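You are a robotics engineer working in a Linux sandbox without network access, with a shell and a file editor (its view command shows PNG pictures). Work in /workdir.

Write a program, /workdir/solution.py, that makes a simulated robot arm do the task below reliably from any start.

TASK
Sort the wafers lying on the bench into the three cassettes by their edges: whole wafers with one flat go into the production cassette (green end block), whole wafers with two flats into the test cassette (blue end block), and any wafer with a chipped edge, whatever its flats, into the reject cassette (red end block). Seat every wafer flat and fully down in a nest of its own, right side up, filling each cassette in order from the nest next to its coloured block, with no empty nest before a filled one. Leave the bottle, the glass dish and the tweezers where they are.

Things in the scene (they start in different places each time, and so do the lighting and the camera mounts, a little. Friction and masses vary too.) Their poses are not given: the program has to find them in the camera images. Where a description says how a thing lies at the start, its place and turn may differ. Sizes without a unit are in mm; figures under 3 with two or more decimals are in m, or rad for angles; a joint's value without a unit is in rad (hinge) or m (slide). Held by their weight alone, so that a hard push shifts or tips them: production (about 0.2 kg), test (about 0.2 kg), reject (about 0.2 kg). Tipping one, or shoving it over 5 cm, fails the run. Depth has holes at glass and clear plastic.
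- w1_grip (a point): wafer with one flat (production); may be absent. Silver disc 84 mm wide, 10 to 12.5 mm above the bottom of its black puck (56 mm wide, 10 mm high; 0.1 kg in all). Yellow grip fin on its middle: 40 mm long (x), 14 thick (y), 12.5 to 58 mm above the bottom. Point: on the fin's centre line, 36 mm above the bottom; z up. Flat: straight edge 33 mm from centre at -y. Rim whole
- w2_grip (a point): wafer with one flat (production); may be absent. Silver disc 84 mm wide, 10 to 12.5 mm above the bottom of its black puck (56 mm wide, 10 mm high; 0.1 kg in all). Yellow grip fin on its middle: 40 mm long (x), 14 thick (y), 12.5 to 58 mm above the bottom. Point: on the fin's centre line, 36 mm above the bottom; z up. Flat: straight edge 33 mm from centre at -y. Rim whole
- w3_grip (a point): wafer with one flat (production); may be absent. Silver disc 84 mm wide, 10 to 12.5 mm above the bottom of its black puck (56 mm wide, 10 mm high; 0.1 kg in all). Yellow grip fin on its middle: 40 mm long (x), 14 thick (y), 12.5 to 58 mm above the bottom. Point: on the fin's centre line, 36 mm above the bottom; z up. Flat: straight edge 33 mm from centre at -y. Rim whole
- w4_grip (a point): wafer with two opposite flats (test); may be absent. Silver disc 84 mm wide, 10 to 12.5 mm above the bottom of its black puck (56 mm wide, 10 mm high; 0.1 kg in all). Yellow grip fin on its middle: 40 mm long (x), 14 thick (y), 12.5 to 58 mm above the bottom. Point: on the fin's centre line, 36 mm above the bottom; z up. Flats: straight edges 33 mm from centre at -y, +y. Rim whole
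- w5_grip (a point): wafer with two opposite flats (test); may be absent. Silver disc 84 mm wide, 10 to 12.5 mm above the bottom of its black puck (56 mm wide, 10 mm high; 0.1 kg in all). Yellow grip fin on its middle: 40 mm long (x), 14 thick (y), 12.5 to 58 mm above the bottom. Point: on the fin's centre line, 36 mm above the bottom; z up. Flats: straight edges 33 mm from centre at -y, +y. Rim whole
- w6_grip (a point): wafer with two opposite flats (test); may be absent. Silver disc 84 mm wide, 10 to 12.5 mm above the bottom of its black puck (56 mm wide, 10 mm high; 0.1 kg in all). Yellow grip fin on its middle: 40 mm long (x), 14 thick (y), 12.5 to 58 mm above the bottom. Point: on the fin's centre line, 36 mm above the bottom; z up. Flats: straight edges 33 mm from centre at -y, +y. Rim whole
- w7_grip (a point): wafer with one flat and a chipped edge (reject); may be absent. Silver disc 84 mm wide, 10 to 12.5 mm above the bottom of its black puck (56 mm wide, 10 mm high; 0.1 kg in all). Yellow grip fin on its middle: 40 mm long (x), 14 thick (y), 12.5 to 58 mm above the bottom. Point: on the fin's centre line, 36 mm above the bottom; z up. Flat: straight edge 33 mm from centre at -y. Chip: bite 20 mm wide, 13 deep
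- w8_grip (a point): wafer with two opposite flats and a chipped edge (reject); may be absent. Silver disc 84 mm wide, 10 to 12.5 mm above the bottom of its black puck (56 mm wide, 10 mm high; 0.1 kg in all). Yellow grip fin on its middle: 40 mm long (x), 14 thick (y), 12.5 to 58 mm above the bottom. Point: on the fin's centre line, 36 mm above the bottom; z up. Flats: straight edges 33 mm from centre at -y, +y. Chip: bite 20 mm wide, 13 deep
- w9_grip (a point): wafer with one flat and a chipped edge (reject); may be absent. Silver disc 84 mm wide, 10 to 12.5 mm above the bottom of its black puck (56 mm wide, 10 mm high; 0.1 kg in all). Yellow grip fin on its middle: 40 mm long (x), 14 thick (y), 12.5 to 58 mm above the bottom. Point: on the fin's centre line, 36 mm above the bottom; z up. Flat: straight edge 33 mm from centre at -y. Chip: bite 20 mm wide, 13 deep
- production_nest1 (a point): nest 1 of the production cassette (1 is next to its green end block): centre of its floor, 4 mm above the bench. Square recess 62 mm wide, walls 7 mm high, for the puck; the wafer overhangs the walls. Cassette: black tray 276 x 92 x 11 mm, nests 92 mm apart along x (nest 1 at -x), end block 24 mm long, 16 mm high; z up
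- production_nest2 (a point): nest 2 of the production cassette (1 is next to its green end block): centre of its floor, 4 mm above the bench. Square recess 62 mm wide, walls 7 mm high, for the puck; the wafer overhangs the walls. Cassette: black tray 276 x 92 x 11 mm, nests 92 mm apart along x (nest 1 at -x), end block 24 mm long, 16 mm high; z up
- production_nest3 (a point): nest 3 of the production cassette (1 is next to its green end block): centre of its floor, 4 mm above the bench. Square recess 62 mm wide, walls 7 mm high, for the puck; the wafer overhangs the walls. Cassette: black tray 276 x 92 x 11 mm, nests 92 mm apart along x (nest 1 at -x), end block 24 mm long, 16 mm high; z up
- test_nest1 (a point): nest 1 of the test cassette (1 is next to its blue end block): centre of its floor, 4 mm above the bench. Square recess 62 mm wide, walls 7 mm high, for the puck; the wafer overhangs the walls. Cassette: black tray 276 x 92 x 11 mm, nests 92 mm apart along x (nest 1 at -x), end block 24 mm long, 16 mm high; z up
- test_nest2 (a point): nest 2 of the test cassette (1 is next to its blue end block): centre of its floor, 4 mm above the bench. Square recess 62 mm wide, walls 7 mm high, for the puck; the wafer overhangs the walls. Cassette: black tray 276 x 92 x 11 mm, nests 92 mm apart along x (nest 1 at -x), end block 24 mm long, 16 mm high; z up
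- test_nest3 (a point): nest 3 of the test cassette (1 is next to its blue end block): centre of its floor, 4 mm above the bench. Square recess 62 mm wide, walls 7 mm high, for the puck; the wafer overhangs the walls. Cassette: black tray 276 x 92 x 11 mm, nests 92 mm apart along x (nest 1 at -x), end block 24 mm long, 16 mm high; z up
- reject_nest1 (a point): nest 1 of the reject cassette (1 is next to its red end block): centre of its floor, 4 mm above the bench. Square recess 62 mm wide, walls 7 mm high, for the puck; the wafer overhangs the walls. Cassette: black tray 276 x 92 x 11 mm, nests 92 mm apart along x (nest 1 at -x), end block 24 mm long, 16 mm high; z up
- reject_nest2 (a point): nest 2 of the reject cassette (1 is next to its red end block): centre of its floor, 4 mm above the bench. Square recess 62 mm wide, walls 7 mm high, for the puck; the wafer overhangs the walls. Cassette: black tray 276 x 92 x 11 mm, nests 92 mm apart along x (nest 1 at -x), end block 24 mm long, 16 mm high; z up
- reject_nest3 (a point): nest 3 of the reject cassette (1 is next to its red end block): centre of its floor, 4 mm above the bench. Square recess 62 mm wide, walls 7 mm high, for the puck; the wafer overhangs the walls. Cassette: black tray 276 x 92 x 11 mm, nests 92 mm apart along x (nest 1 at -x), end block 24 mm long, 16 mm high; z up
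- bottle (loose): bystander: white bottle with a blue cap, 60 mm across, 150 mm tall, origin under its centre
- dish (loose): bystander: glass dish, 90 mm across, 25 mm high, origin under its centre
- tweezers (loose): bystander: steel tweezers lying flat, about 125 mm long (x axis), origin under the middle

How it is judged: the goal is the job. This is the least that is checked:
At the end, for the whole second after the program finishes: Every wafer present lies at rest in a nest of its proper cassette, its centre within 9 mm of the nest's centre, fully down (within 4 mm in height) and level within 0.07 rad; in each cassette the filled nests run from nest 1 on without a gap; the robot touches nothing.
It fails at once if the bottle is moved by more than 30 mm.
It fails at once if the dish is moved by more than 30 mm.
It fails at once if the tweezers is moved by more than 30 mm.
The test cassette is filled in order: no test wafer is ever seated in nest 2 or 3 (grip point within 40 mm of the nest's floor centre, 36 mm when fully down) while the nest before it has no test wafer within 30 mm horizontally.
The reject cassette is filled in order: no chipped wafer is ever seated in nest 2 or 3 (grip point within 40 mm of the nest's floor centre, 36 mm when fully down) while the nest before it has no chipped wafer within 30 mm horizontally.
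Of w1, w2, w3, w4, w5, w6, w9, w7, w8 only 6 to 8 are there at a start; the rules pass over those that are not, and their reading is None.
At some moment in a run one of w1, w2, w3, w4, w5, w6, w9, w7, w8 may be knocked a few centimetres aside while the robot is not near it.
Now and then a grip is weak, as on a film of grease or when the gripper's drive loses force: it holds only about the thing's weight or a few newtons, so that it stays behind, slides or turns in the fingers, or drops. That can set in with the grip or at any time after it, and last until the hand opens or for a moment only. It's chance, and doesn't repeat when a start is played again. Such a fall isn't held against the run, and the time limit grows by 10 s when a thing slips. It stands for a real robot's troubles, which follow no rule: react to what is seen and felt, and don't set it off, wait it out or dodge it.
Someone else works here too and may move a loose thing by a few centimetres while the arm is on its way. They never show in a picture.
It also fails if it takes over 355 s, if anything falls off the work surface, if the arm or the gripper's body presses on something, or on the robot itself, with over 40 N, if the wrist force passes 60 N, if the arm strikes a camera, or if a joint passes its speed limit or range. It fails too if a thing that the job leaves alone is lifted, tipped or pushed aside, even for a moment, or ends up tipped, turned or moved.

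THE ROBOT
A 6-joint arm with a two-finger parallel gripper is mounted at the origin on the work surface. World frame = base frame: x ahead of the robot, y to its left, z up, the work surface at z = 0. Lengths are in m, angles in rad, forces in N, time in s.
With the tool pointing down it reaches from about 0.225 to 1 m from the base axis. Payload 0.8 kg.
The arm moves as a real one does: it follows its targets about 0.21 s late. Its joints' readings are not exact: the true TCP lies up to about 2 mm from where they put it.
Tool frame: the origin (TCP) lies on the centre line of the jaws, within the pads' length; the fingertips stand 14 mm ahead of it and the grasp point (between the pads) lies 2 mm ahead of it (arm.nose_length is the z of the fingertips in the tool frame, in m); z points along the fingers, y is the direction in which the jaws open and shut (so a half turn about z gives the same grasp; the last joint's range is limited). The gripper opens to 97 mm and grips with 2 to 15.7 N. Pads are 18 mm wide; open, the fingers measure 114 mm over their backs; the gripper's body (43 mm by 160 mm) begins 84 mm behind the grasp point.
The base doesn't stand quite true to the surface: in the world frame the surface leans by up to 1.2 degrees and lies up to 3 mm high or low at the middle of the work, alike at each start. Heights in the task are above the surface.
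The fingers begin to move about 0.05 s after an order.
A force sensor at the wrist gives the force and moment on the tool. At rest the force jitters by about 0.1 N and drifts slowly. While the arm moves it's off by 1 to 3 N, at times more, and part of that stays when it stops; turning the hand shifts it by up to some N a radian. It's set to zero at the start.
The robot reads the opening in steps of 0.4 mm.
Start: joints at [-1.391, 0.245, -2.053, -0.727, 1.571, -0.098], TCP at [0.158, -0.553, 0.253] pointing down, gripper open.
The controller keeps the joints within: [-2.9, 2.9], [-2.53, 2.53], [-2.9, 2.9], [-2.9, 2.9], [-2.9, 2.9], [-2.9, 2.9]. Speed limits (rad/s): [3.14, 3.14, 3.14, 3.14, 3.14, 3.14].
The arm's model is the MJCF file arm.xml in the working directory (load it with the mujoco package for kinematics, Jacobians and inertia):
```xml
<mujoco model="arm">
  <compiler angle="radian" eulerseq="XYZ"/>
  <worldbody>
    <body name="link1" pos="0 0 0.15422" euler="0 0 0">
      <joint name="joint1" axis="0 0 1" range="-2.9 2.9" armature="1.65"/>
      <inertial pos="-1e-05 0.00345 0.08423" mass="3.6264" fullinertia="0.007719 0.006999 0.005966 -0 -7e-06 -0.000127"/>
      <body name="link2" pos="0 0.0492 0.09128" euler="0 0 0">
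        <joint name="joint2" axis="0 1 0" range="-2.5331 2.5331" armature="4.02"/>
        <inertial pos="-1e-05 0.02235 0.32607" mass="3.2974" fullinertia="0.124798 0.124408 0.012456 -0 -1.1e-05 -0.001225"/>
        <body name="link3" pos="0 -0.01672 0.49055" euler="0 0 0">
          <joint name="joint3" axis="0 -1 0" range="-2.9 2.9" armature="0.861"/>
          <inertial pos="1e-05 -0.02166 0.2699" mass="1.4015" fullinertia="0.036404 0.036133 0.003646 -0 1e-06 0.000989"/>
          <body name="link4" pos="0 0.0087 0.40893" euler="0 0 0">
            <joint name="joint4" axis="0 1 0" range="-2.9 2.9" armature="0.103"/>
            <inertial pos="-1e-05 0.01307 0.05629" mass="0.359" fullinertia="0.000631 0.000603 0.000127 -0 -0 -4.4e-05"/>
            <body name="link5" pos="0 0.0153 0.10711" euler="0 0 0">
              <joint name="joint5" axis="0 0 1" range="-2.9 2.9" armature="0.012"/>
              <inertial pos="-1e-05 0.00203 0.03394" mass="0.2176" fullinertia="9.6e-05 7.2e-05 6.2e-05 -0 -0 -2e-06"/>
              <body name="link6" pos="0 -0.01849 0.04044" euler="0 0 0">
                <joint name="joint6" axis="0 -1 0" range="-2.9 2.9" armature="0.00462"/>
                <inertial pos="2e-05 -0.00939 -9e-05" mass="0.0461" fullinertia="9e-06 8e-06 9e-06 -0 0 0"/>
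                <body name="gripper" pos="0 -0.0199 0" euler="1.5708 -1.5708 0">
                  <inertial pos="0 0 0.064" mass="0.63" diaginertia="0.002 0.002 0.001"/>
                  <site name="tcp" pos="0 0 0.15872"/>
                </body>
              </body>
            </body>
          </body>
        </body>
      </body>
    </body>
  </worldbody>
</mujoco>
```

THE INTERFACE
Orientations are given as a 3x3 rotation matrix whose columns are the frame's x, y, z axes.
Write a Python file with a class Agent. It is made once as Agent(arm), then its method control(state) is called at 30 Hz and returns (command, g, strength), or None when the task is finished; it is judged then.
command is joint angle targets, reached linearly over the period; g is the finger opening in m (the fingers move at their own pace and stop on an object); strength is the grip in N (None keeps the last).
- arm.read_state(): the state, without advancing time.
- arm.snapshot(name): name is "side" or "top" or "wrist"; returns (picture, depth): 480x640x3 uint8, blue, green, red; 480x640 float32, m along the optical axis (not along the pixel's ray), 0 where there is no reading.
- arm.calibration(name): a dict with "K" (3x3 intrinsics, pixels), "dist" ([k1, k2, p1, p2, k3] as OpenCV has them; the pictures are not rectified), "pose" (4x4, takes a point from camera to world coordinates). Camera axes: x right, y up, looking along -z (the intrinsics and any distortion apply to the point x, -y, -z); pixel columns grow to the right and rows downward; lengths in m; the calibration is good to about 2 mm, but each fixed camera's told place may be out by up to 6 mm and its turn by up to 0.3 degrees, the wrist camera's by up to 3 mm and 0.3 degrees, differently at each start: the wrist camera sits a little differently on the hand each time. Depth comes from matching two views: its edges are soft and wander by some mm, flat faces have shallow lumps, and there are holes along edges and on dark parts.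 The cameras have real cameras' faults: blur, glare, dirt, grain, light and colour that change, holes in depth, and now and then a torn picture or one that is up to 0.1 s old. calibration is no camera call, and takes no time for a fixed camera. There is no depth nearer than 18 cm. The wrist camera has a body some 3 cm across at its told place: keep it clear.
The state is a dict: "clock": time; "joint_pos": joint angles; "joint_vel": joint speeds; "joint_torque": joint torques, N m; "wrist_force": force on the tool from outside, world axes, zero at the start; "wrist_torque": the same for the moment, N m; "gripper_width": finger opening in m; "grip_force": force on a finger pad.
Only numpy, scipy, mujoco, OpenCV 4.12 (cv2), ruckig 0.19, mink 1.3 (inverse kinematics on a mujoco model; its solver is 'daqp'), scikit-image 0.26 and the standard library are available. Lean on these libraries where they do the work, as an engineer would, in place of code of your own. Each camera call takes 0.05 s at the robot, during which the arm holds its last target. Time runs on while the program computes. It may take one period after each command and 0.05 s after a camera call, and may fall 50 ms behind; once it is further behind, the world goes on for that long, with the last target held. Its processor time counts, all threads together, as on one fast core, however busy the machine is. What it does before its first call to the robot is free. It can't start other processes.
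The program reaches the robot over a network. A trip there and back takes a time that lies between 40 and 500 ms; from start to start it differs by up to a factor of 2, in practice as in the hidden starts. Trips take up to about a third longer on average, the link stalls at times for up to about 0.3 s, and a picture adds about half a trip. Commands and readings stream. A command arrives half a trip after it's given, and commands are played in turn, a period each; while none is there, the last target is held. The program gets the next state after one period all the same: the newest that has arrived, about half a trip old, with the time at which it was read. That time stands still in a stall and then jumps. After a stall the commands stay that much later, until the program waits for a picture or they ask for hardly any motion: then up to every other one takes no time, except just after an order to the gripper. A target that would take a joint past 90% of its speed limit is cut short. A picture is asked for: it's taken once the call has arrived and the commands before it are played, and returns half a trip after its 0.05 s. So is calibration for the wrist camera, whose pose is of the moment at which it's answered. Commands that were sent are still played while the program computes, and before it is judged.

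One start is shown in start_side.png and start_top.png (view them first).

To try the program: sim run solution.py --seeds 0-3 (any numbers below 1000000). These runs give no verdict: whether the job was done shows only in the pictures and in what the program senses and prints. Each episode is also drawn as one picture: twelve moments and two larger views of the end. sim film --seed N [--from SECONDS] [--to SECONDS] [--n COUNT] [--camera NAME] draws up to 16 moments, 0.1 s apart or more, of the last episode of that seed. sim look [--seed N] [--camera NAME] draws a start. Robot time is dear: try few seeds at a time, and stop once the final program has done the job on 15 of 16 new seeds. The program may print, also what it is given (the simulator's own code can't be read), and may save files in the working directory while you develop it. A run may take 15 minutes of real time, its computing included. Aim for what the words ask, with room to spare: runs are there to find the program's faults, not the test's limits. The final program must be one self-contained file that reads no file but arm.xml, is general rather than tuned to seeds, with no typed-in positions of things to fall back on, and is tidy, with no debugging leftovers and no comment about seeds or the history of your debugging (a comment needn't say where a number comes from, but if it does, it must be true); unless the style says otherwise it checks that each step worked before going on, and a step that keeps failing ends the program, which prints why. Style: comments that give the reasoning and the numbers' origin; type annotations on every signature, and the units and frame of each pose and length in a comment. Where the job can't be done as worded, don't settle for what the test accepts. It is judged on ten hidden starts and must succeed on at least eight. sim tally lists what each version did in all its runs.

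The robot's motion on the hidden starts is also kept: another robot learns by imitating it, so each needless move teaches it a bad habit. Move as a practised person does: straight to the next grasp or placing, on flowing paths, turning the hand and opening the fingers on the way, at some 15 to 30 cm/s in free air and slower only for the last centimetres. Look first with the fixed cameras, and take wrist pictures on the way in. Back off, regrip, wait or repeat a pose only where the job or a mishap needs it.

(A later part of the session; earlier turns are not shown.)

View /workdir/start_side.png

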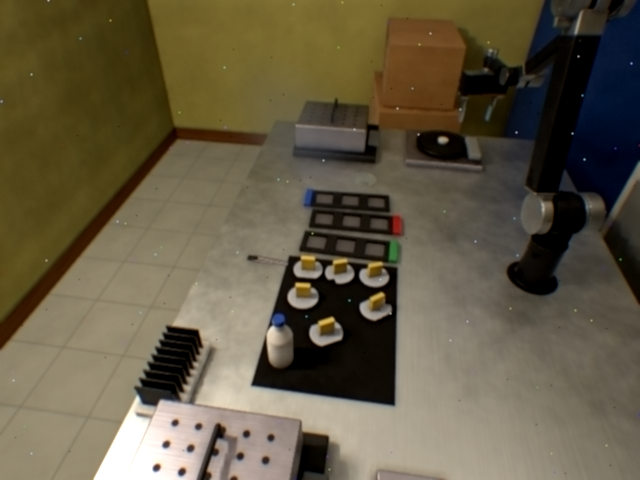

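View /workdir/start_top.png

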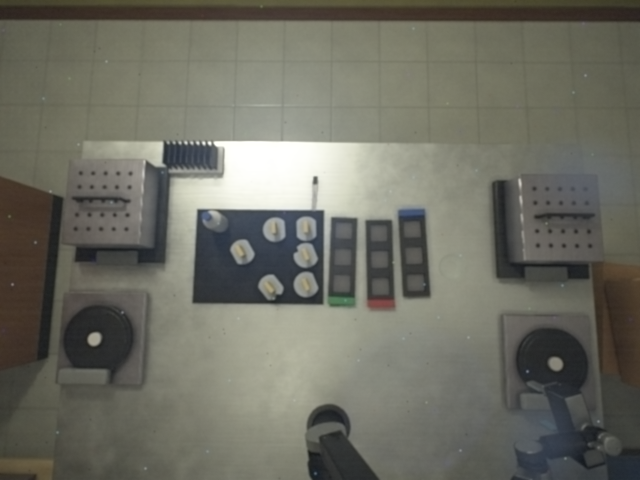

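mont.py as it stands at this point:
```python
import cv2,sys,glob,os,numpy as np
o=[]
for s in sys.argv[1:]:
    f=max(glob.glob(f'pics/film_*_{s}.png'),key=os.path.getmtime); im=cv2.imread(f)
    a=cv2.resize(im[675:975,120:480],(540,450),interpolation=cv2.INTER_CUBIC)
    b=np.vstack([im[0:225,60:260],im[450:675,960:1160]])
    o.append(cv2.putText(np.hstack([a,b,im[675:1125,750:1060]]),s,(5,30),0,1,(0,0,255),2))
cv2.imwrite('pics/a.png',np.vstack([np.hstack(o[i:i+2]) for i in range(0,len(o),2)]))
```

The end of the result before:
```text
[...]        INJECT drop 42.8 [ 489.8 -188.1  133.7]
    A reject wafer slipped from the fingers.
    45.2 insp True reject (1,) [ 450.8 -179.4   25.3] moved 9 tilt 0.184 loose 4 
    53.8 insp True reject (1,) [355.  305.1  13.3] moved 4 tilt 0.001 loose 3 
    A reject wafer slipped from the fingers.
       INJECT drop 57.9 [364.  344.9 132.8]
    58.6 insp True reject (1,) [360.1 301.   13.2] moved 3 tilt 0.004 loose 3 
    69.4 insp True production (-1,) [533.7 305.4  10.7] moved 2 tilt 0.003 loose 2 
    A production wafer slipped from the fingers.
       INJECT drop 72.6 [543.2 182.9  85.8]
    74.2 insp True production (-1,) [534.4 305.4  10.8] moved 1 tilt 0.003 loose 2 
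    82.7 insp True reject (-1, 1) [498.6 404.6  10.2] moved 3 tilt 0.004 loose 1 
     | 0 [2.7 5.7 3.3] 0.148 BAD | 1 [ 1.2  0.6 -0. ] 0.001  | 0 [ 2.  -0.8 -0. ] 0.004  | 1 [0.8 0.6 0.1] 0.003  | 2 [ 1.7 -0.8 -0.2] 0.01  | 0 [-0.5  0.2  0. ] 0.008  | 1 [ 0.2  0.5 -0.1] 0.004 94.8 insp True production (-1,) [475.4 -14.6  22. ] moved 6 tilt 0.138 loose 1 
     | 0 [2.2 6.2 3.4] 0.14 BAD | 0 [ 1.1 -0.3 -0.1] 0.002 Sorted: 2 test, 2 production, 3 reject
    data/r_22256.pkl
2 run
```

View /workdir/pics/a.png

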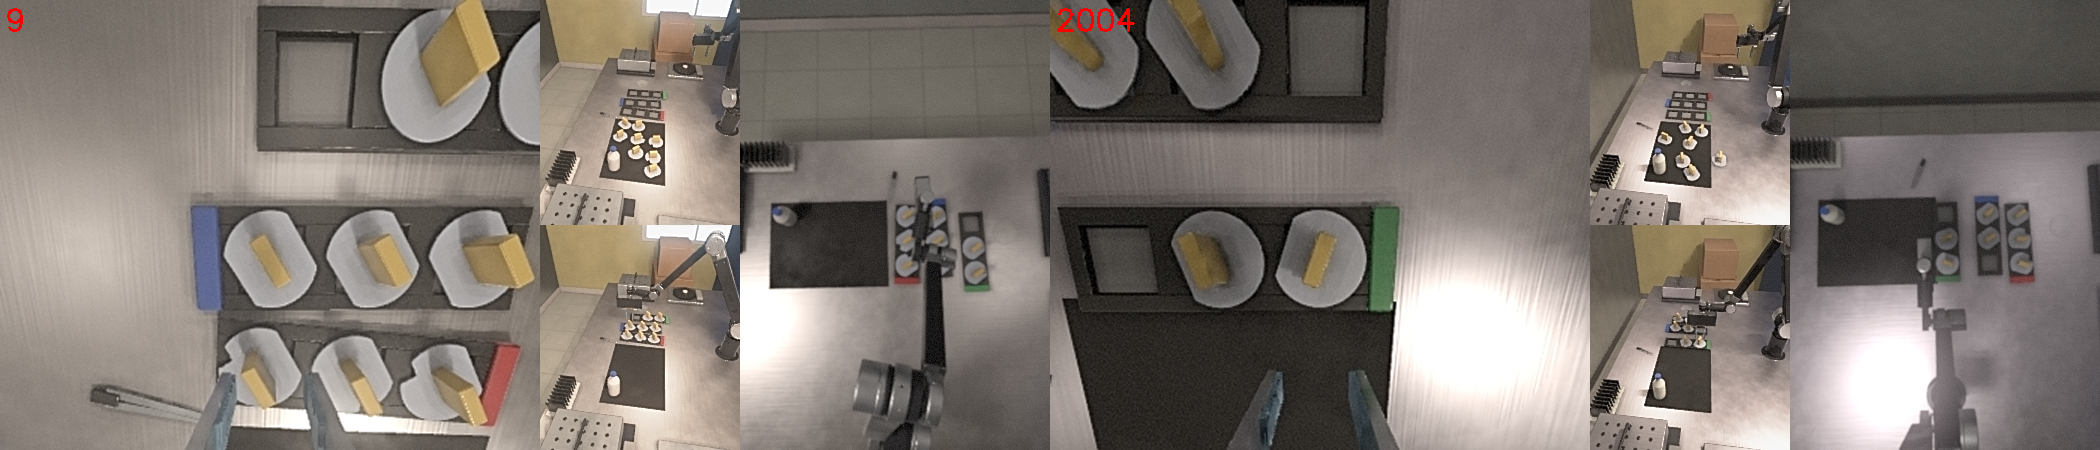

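```bash
cd /workdir; python - <<'E'
import ast
t=ast.parse(open('solution.py').read()); names={n.id for n in ast.walk(t) if isinstance(n,ast.Name) and isinstance(n.ctx,ast.Load)}|{n.attr for n in ast.walk(t) if isinstance(n,ast.Attribute)}
for n in ast.walk(t):
    if isinstance(n,ast.FunctionDef):
        if n.returns is None or any(a.annotation is None and a.arg!='self' for a in n.args.args): print('unannotated',n.name)
        if n.name not in names and n.name not in('__init__','control'): print('unused',n.name)
    if isinstance(n,ast.Name) and isinstance(n.ctx,ast.Store) and n.id not in names and n.id!='_': print('unused',n.id)
E
grep -nic "seed" solution.py; md5sum solution.py; sim run solution.py --seeds 3000-3005 | grep -v drawn; python mont.py $(seq 3000 3005)
```

View /workdir/pics/a.png

```text
0
6adc68bec82999490c3b1d5c077ff525  solution.py
seed 3000: ran (80.53 s, 0.63 s of it while the program computed)
  peaks (forces smoothed over 0.04 s; joint_speed as a share of its limit): {'wrist_N': 8.35, 'joint_speed': 0.43}; upsets: ['w1 was moved 17 mm at 3.1 s']
  printed:
    A wafer didn't reach the floor of nest 3.
    Sorted: 3 test, 2 production, 3 reject
seed 3001: ran (61.44 s, 0.68 s of it while the program computed)
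  peaks (forces smoothed over 0.04 s; joint_speed as a share of its limit): {'wrist_N': 5.61, 'joint_speed': 0.37}; upsets: ['w1 knocked at 58.9 s']
  printed:
    A test wafer slipped from the fingers.
    Sorted: 3 test, 1 reject, 2 production
seed 3002: ran (76.89 s, 0.64 s of it while the program computed)
  peaks (forces smoothed over 0.04 s; joint_speed as a share of its limit): {'wrist_N': 6.12, 'joint_speed': 0.33}; upsets: ['w6 knocked at 10.6 s']
  printed:
    Sorted: 3 production, 3 test, 2 reject
seed 3003: ran (82.89 s, 0.69 s of it while the program computed)
  peaks (forces smoothed over 0.04 s; joint_speed as a share of its limit): {'wrist_N': 4.56, 'joint_speed': 0.35}; upsets: ['w8 knocked at 51.9 s']
  printed:
    A reject wafer slipped from the fingers.
    Sorted: 3 test, 2 production, 3 reject
seed 3004: ran (61.29 s, 0.56 s of it while the program computed)
  peaks (forces smoothed over 0.04 s; joint_speed as a share of its limit): {'wrist_N': 5.26, 'joint_speed': 0.4}; upsets: ['w3 knocked at 53.1 s']
  printed:
    Sorted: 3 production, 2 test, 1 reject
seed 3005: ran (57.2 s, 0.55 s of it while the program computed)
  peaks (forces smoothed over 0.04 s; joint_speed as a share of its limit): {'wrist_N': 4.38, 'joint_speed': 0.31}; upsets: ['production was moved 35 mm at 3.1 s', 'w7 knocked at 26.8 s']
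  printed:
    Sorted: 3 test, 2 production, 1 reject
6 run
```

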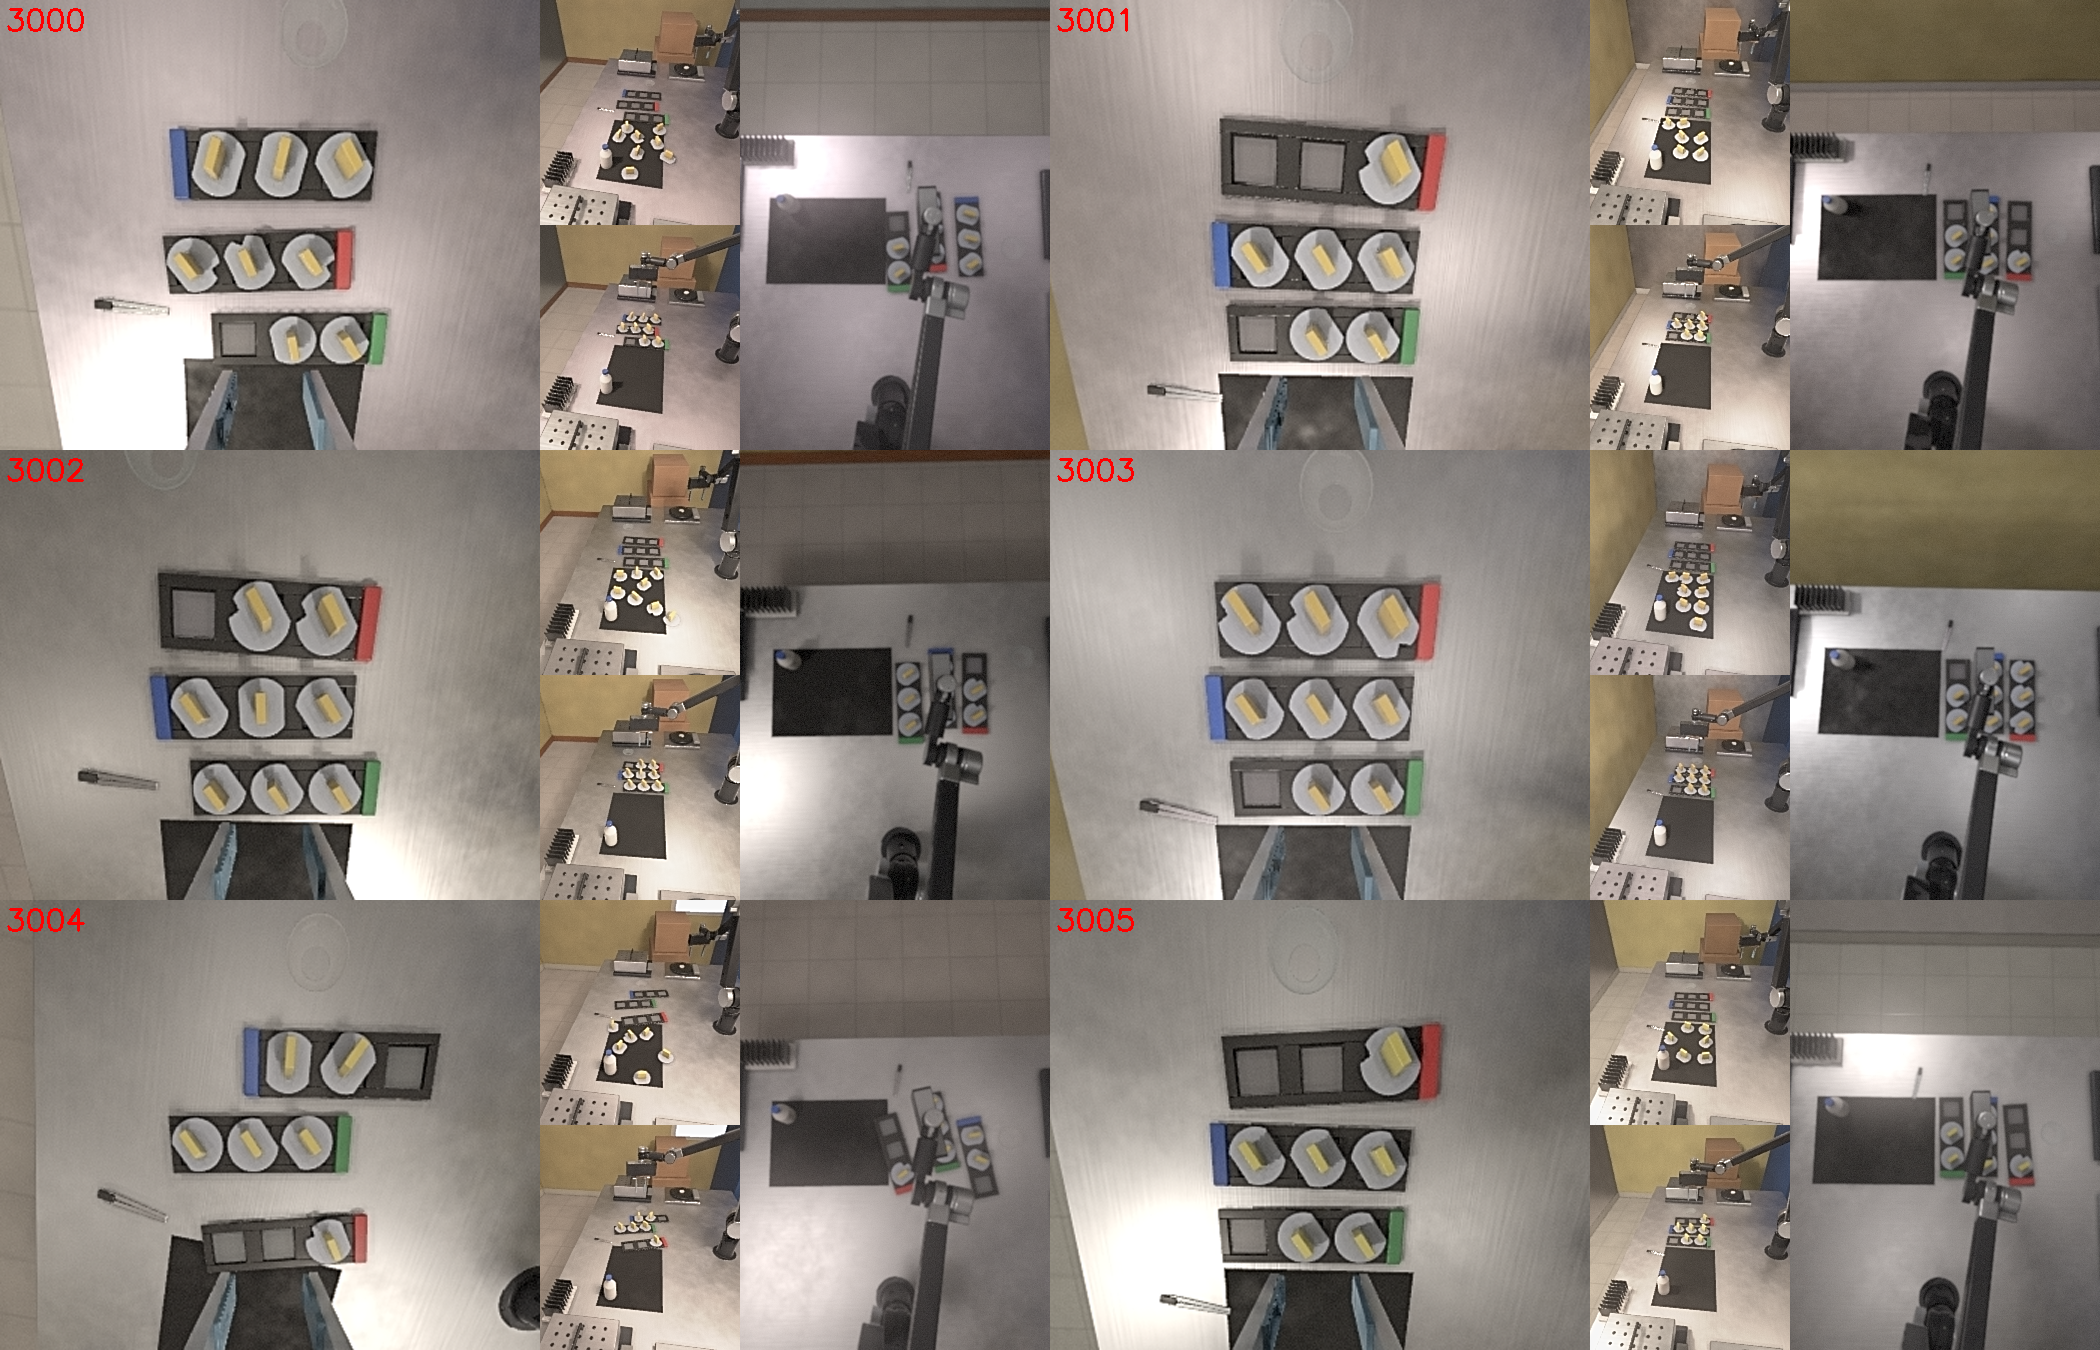

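```bash
cd /workdir; sim run solution.py --seeds 3006-3011 | grep -v drawn; python mont.py $(seq 3006 3011)
```

View /workdir/pics/a.png

```text
seed 3006: ran (90.46 s, 0.8 s of it while the program computed)
  peaks (forces smoothed over 0.04 s; joint_speed as a share of its limit): {'wrist_N': 6.19, 'joint_speed': 0.38}; upsets: ['production was moved 27 mm at 3.4 s', 'w3 knocked at 22.0 s']
  printed:
    A test wafer slipped from the fingers.
    No wafer at [0.275 0.651] any more; looking again.
    Sorted: 3 test, 2 production, 3 reject
seed 3007: ran (71.23 s, 0.67 s of it while the program computed)
  peaks (forces smoothed over 0.04 s; joint_speed as a share of its limit): {'wrist_N': 6.22, 'joint_speed': 0.37}; upsets: ['w1 was moved 22 mm at 4.0 s', 'w8 knocked at 54.7 s']
  printed:
    Sorted: 3 test, 2 reject, 2 production
seed 3008: ran (65.13 s, 0.68 s of it while the program computed)
  peaks (forces smoothed over 0.04 s; joint_speed as a share of its limit): {'wrist_N': 5.49, 'joint_speed': 0.42}; upsets: ['production was moved 26 mm at 25.0 s']
  printed:
    A reject wafer slipped from the fingers.
    Sorted: 1 test, 3 reject, 2 production
seed 3009: ran (82.28 s, 0.73 s of it while the program computed)
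  peaks (forces smoothed over 0.04 s; joint_speed as a share of its limit): {'wrist_N': 6.93, 'joint_speed': 0.38}; upsets: ['w1 was moved 21 mm at 3.4 s', 'w1 knocked at 57.0 s']
  printed:
    A reject wafer slipped from the fingers.
    Sorted: 2 test, 3 reject, 3 production
seed 3010: ran (79.94 s, 0.58 s of it while the program computed)
  peaks (forces smoothed over 0.04 s; joint_speed as a share of its limit): {'wrist_N': 4.89, 'joint_speed': 0.44}; upsets: ['w1 was moved 18 mm at 3.6 s', 'w7 knocked at 18.6 s']
  printed:
    Sorted: 3 reject, 3 test, 2 production
seed 3011: ran (67.23 s, 0.58 s of it while the program computed)
  peaks (forces smoothed over 0.04 s; joint_speed as a share of its limit): {'wrist_N': 4.28, 'joint_speed': 0.42}; upsets: ['production was moved 27 mm at 3.0 s']
  printed:
    Sorted: 2 production, 3 reject, 2 test
6 run
```

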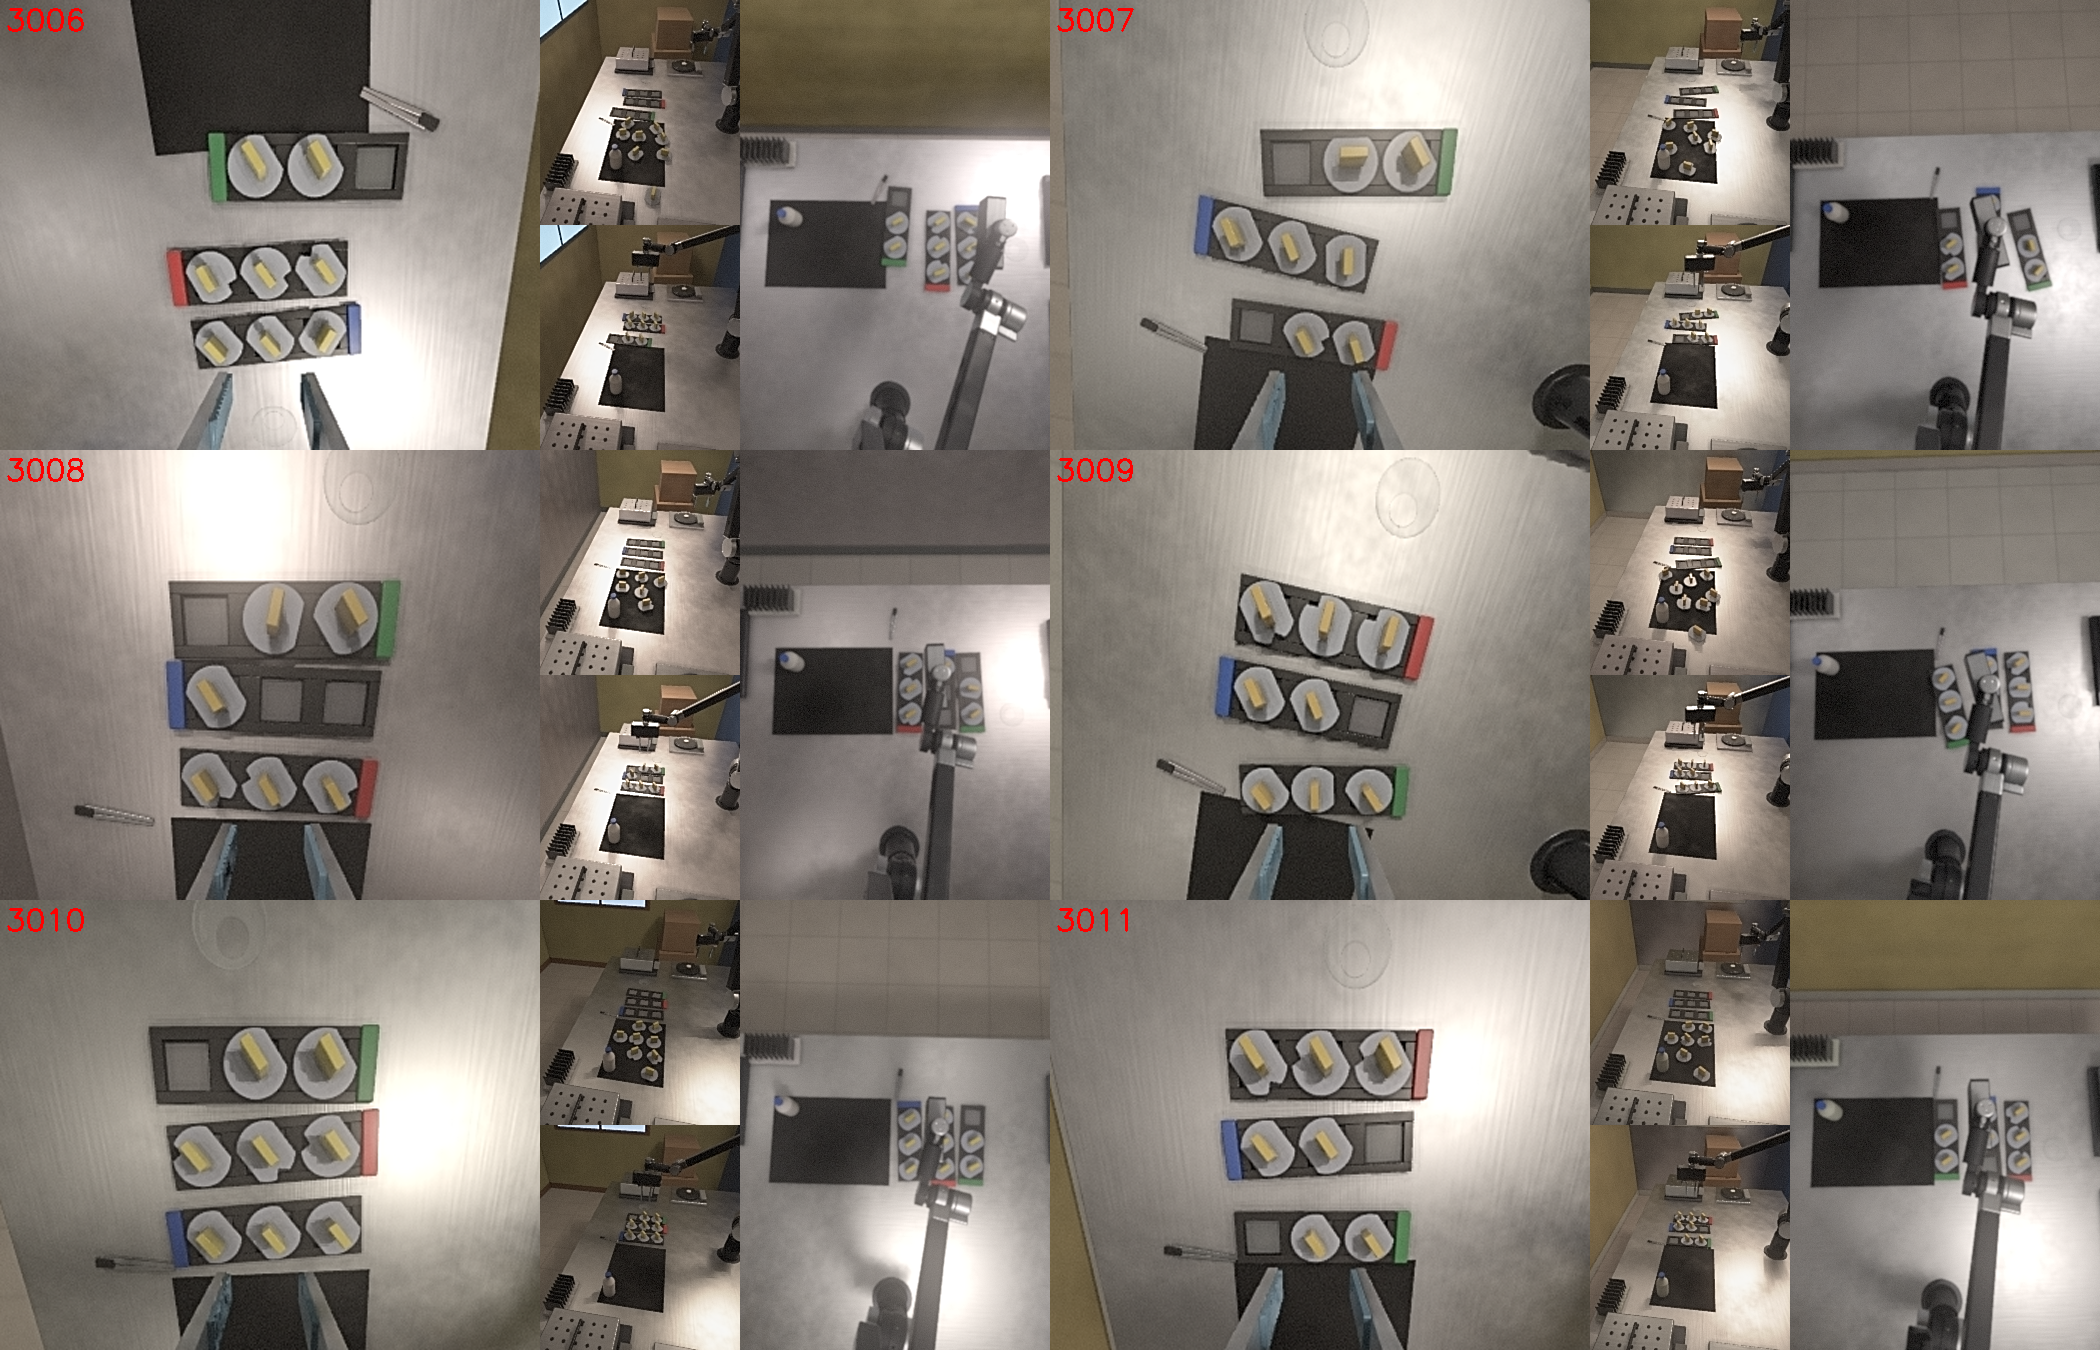

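```bash
cd /workdir; sim run solution.py --seeds 3012-3015 | grep -v drawn; python mont.py $(seq 3012 3015); md5sum solution.py; sim tally
```

View /workdir/pics/a.png

```text
seed 3012: ran (63.52 s, 0.6 s of it while the program computed)
  peaks (forces smoothed over 0.04 s; joint_speed as a share of its limit): {'wrist_N': 7.05, 'joint_speed': 0.39}; upsets: ['w3 knocked at 24.9 s']
  printed:
    Sorted: 3 test, 3 production, 1 reject
seed 3013: ran (68.33 s, 0.61 s of it while the program computed)
  peaks (forces smoothed over 0.04 s; joint_speed as a share of its limit): {'wrist_N': 4.75, 'joint_speed': 0.41}; upsets: ['w8 knocked at 36.6 s']
  printed:
    Sorted: 2 test, 2 reject, 3 production
seed 3014: ran (88.55 s, 0.58 s of it while the program computed)
  peaks (forces smoothed over 0.04 s; joint_speed as a share of its limit): {'wrist_N': 6.61, 'joint_speed': 0.44}; upsets: ['w1 was moved 22 mm at 4.1 s']
  printed:
    A production wafer slipped from the fingers.
    Sorted: 2 reject, 3 test, 3 production
seed 3015: ran (55.34 s, 0.64 s of it while the program computed)
  peaks (forces smoothed over 0.04 s; joint_speed as a share of its limit): {'wrist_N': 5.7, 'joint_speed': 0.34}; upsets: ['production was moved 17 mm at 2.0 s', 'w2 knocked at 49.0 s']
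  printed:
    Sorted: 3 reject, 2 test, 1 production
4 run
6adc68bec82999490c3b1d5c077ff525  solution.py
versions 1-1: 1 runs
version 2, probe1.py: 3 runs, on seeds 0-2; peak wrist force 35 N, highest fall 0 mm, largest shift of a thing to be left alone 0 mm
version 3, dev.py: 3 runs, on seeds 0-2; peak wrist force 15 N, highest fall 0 mm, largest shift of a thing to be left alone 0 mm
version 4, dev.py: 4 runs, on seeds 3-6; peak wrist force 7 N, highest fall 0 mm, largest shift of a thing to be left alone 0 mm
version 5, dev.py: 4 runs, on seeds 12,17,28,35; peak wrist force 15 N, highest fall 0 mm, largest shift of a thing to be left alone 0 mm
version 6, dev.py: 2 runs, on seeds 17,35; peak wrist force 62 N, highest fall 1 mm, largest shift of a thing to be left alone 6 mm
version 7, dev.py: 1 runs, on seeds 17; peak wrist force 7 N, highest fall 0 mm, largest shift of a thing to be left alone 0 mm
version 8, dev_inj.py: 3 runs, on seeds 12,20,28; peak wrist force 38 N, highest fall 48 mm, largest shift of a thing to be left alone 0 mm
version 9, dev.py: 4 runs, on seeds 0,18,25,36; peak wrist force 7 N, highest fall 0 mm, largest shift of a thing to be left alone 0 mm
version 10, solution.py: 10 runs, on seeds 1000-1009; peak wrist force 6 N, highest fall 0 mm, largest shift of a thing to be left alone 0 mm
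version 11, solution.py: 10 runs, on seeds 1006,2000-2008; peak wrist force 16 N, highest fall 0 mm, largest shift of a thing to be left alone 0 mm
version 12, dev_inj.py: 2 runs, on seeds 9,2004; peak wrist force 6 N, highest fall 55 mm, largest shift of a thing to be left alone 0 mm
version 13, solution.py as it stands: 16 runs, on seeds 3000-3015; peak wrist force 8 N, highest fall 0 mm, largest shift of a thing to be left alone 0 mm
```

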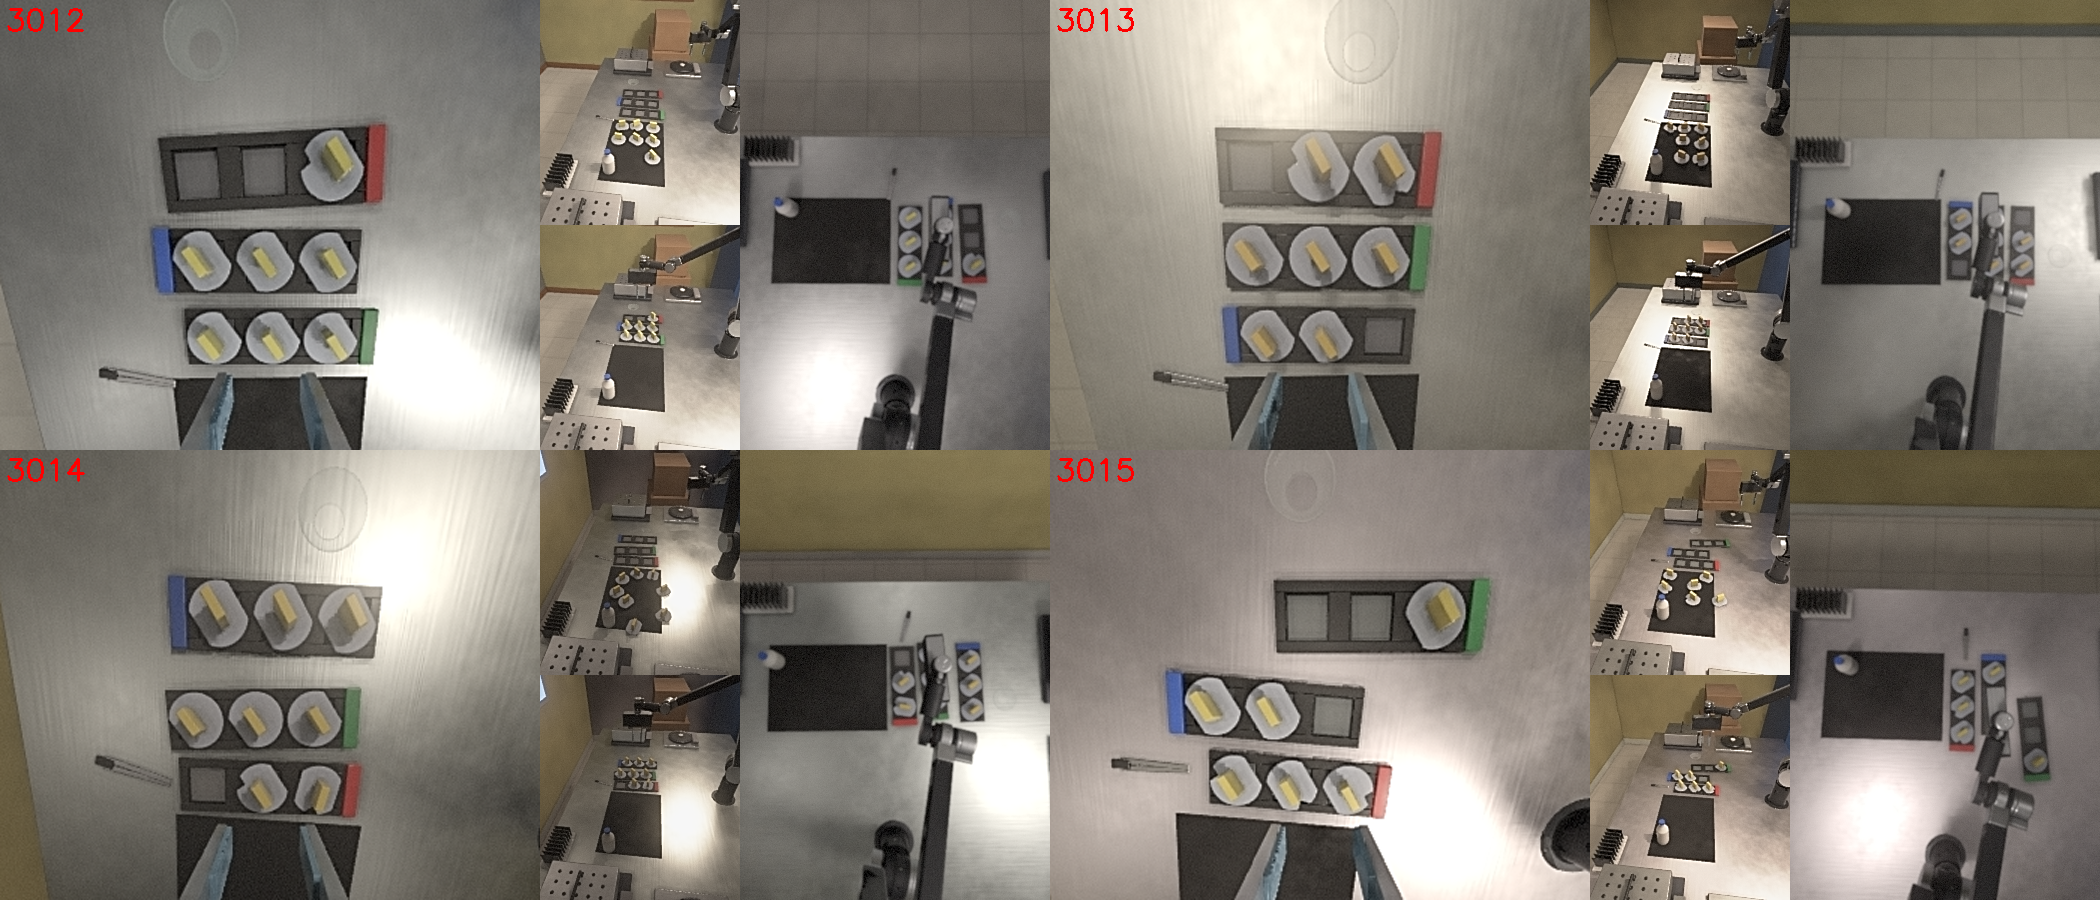

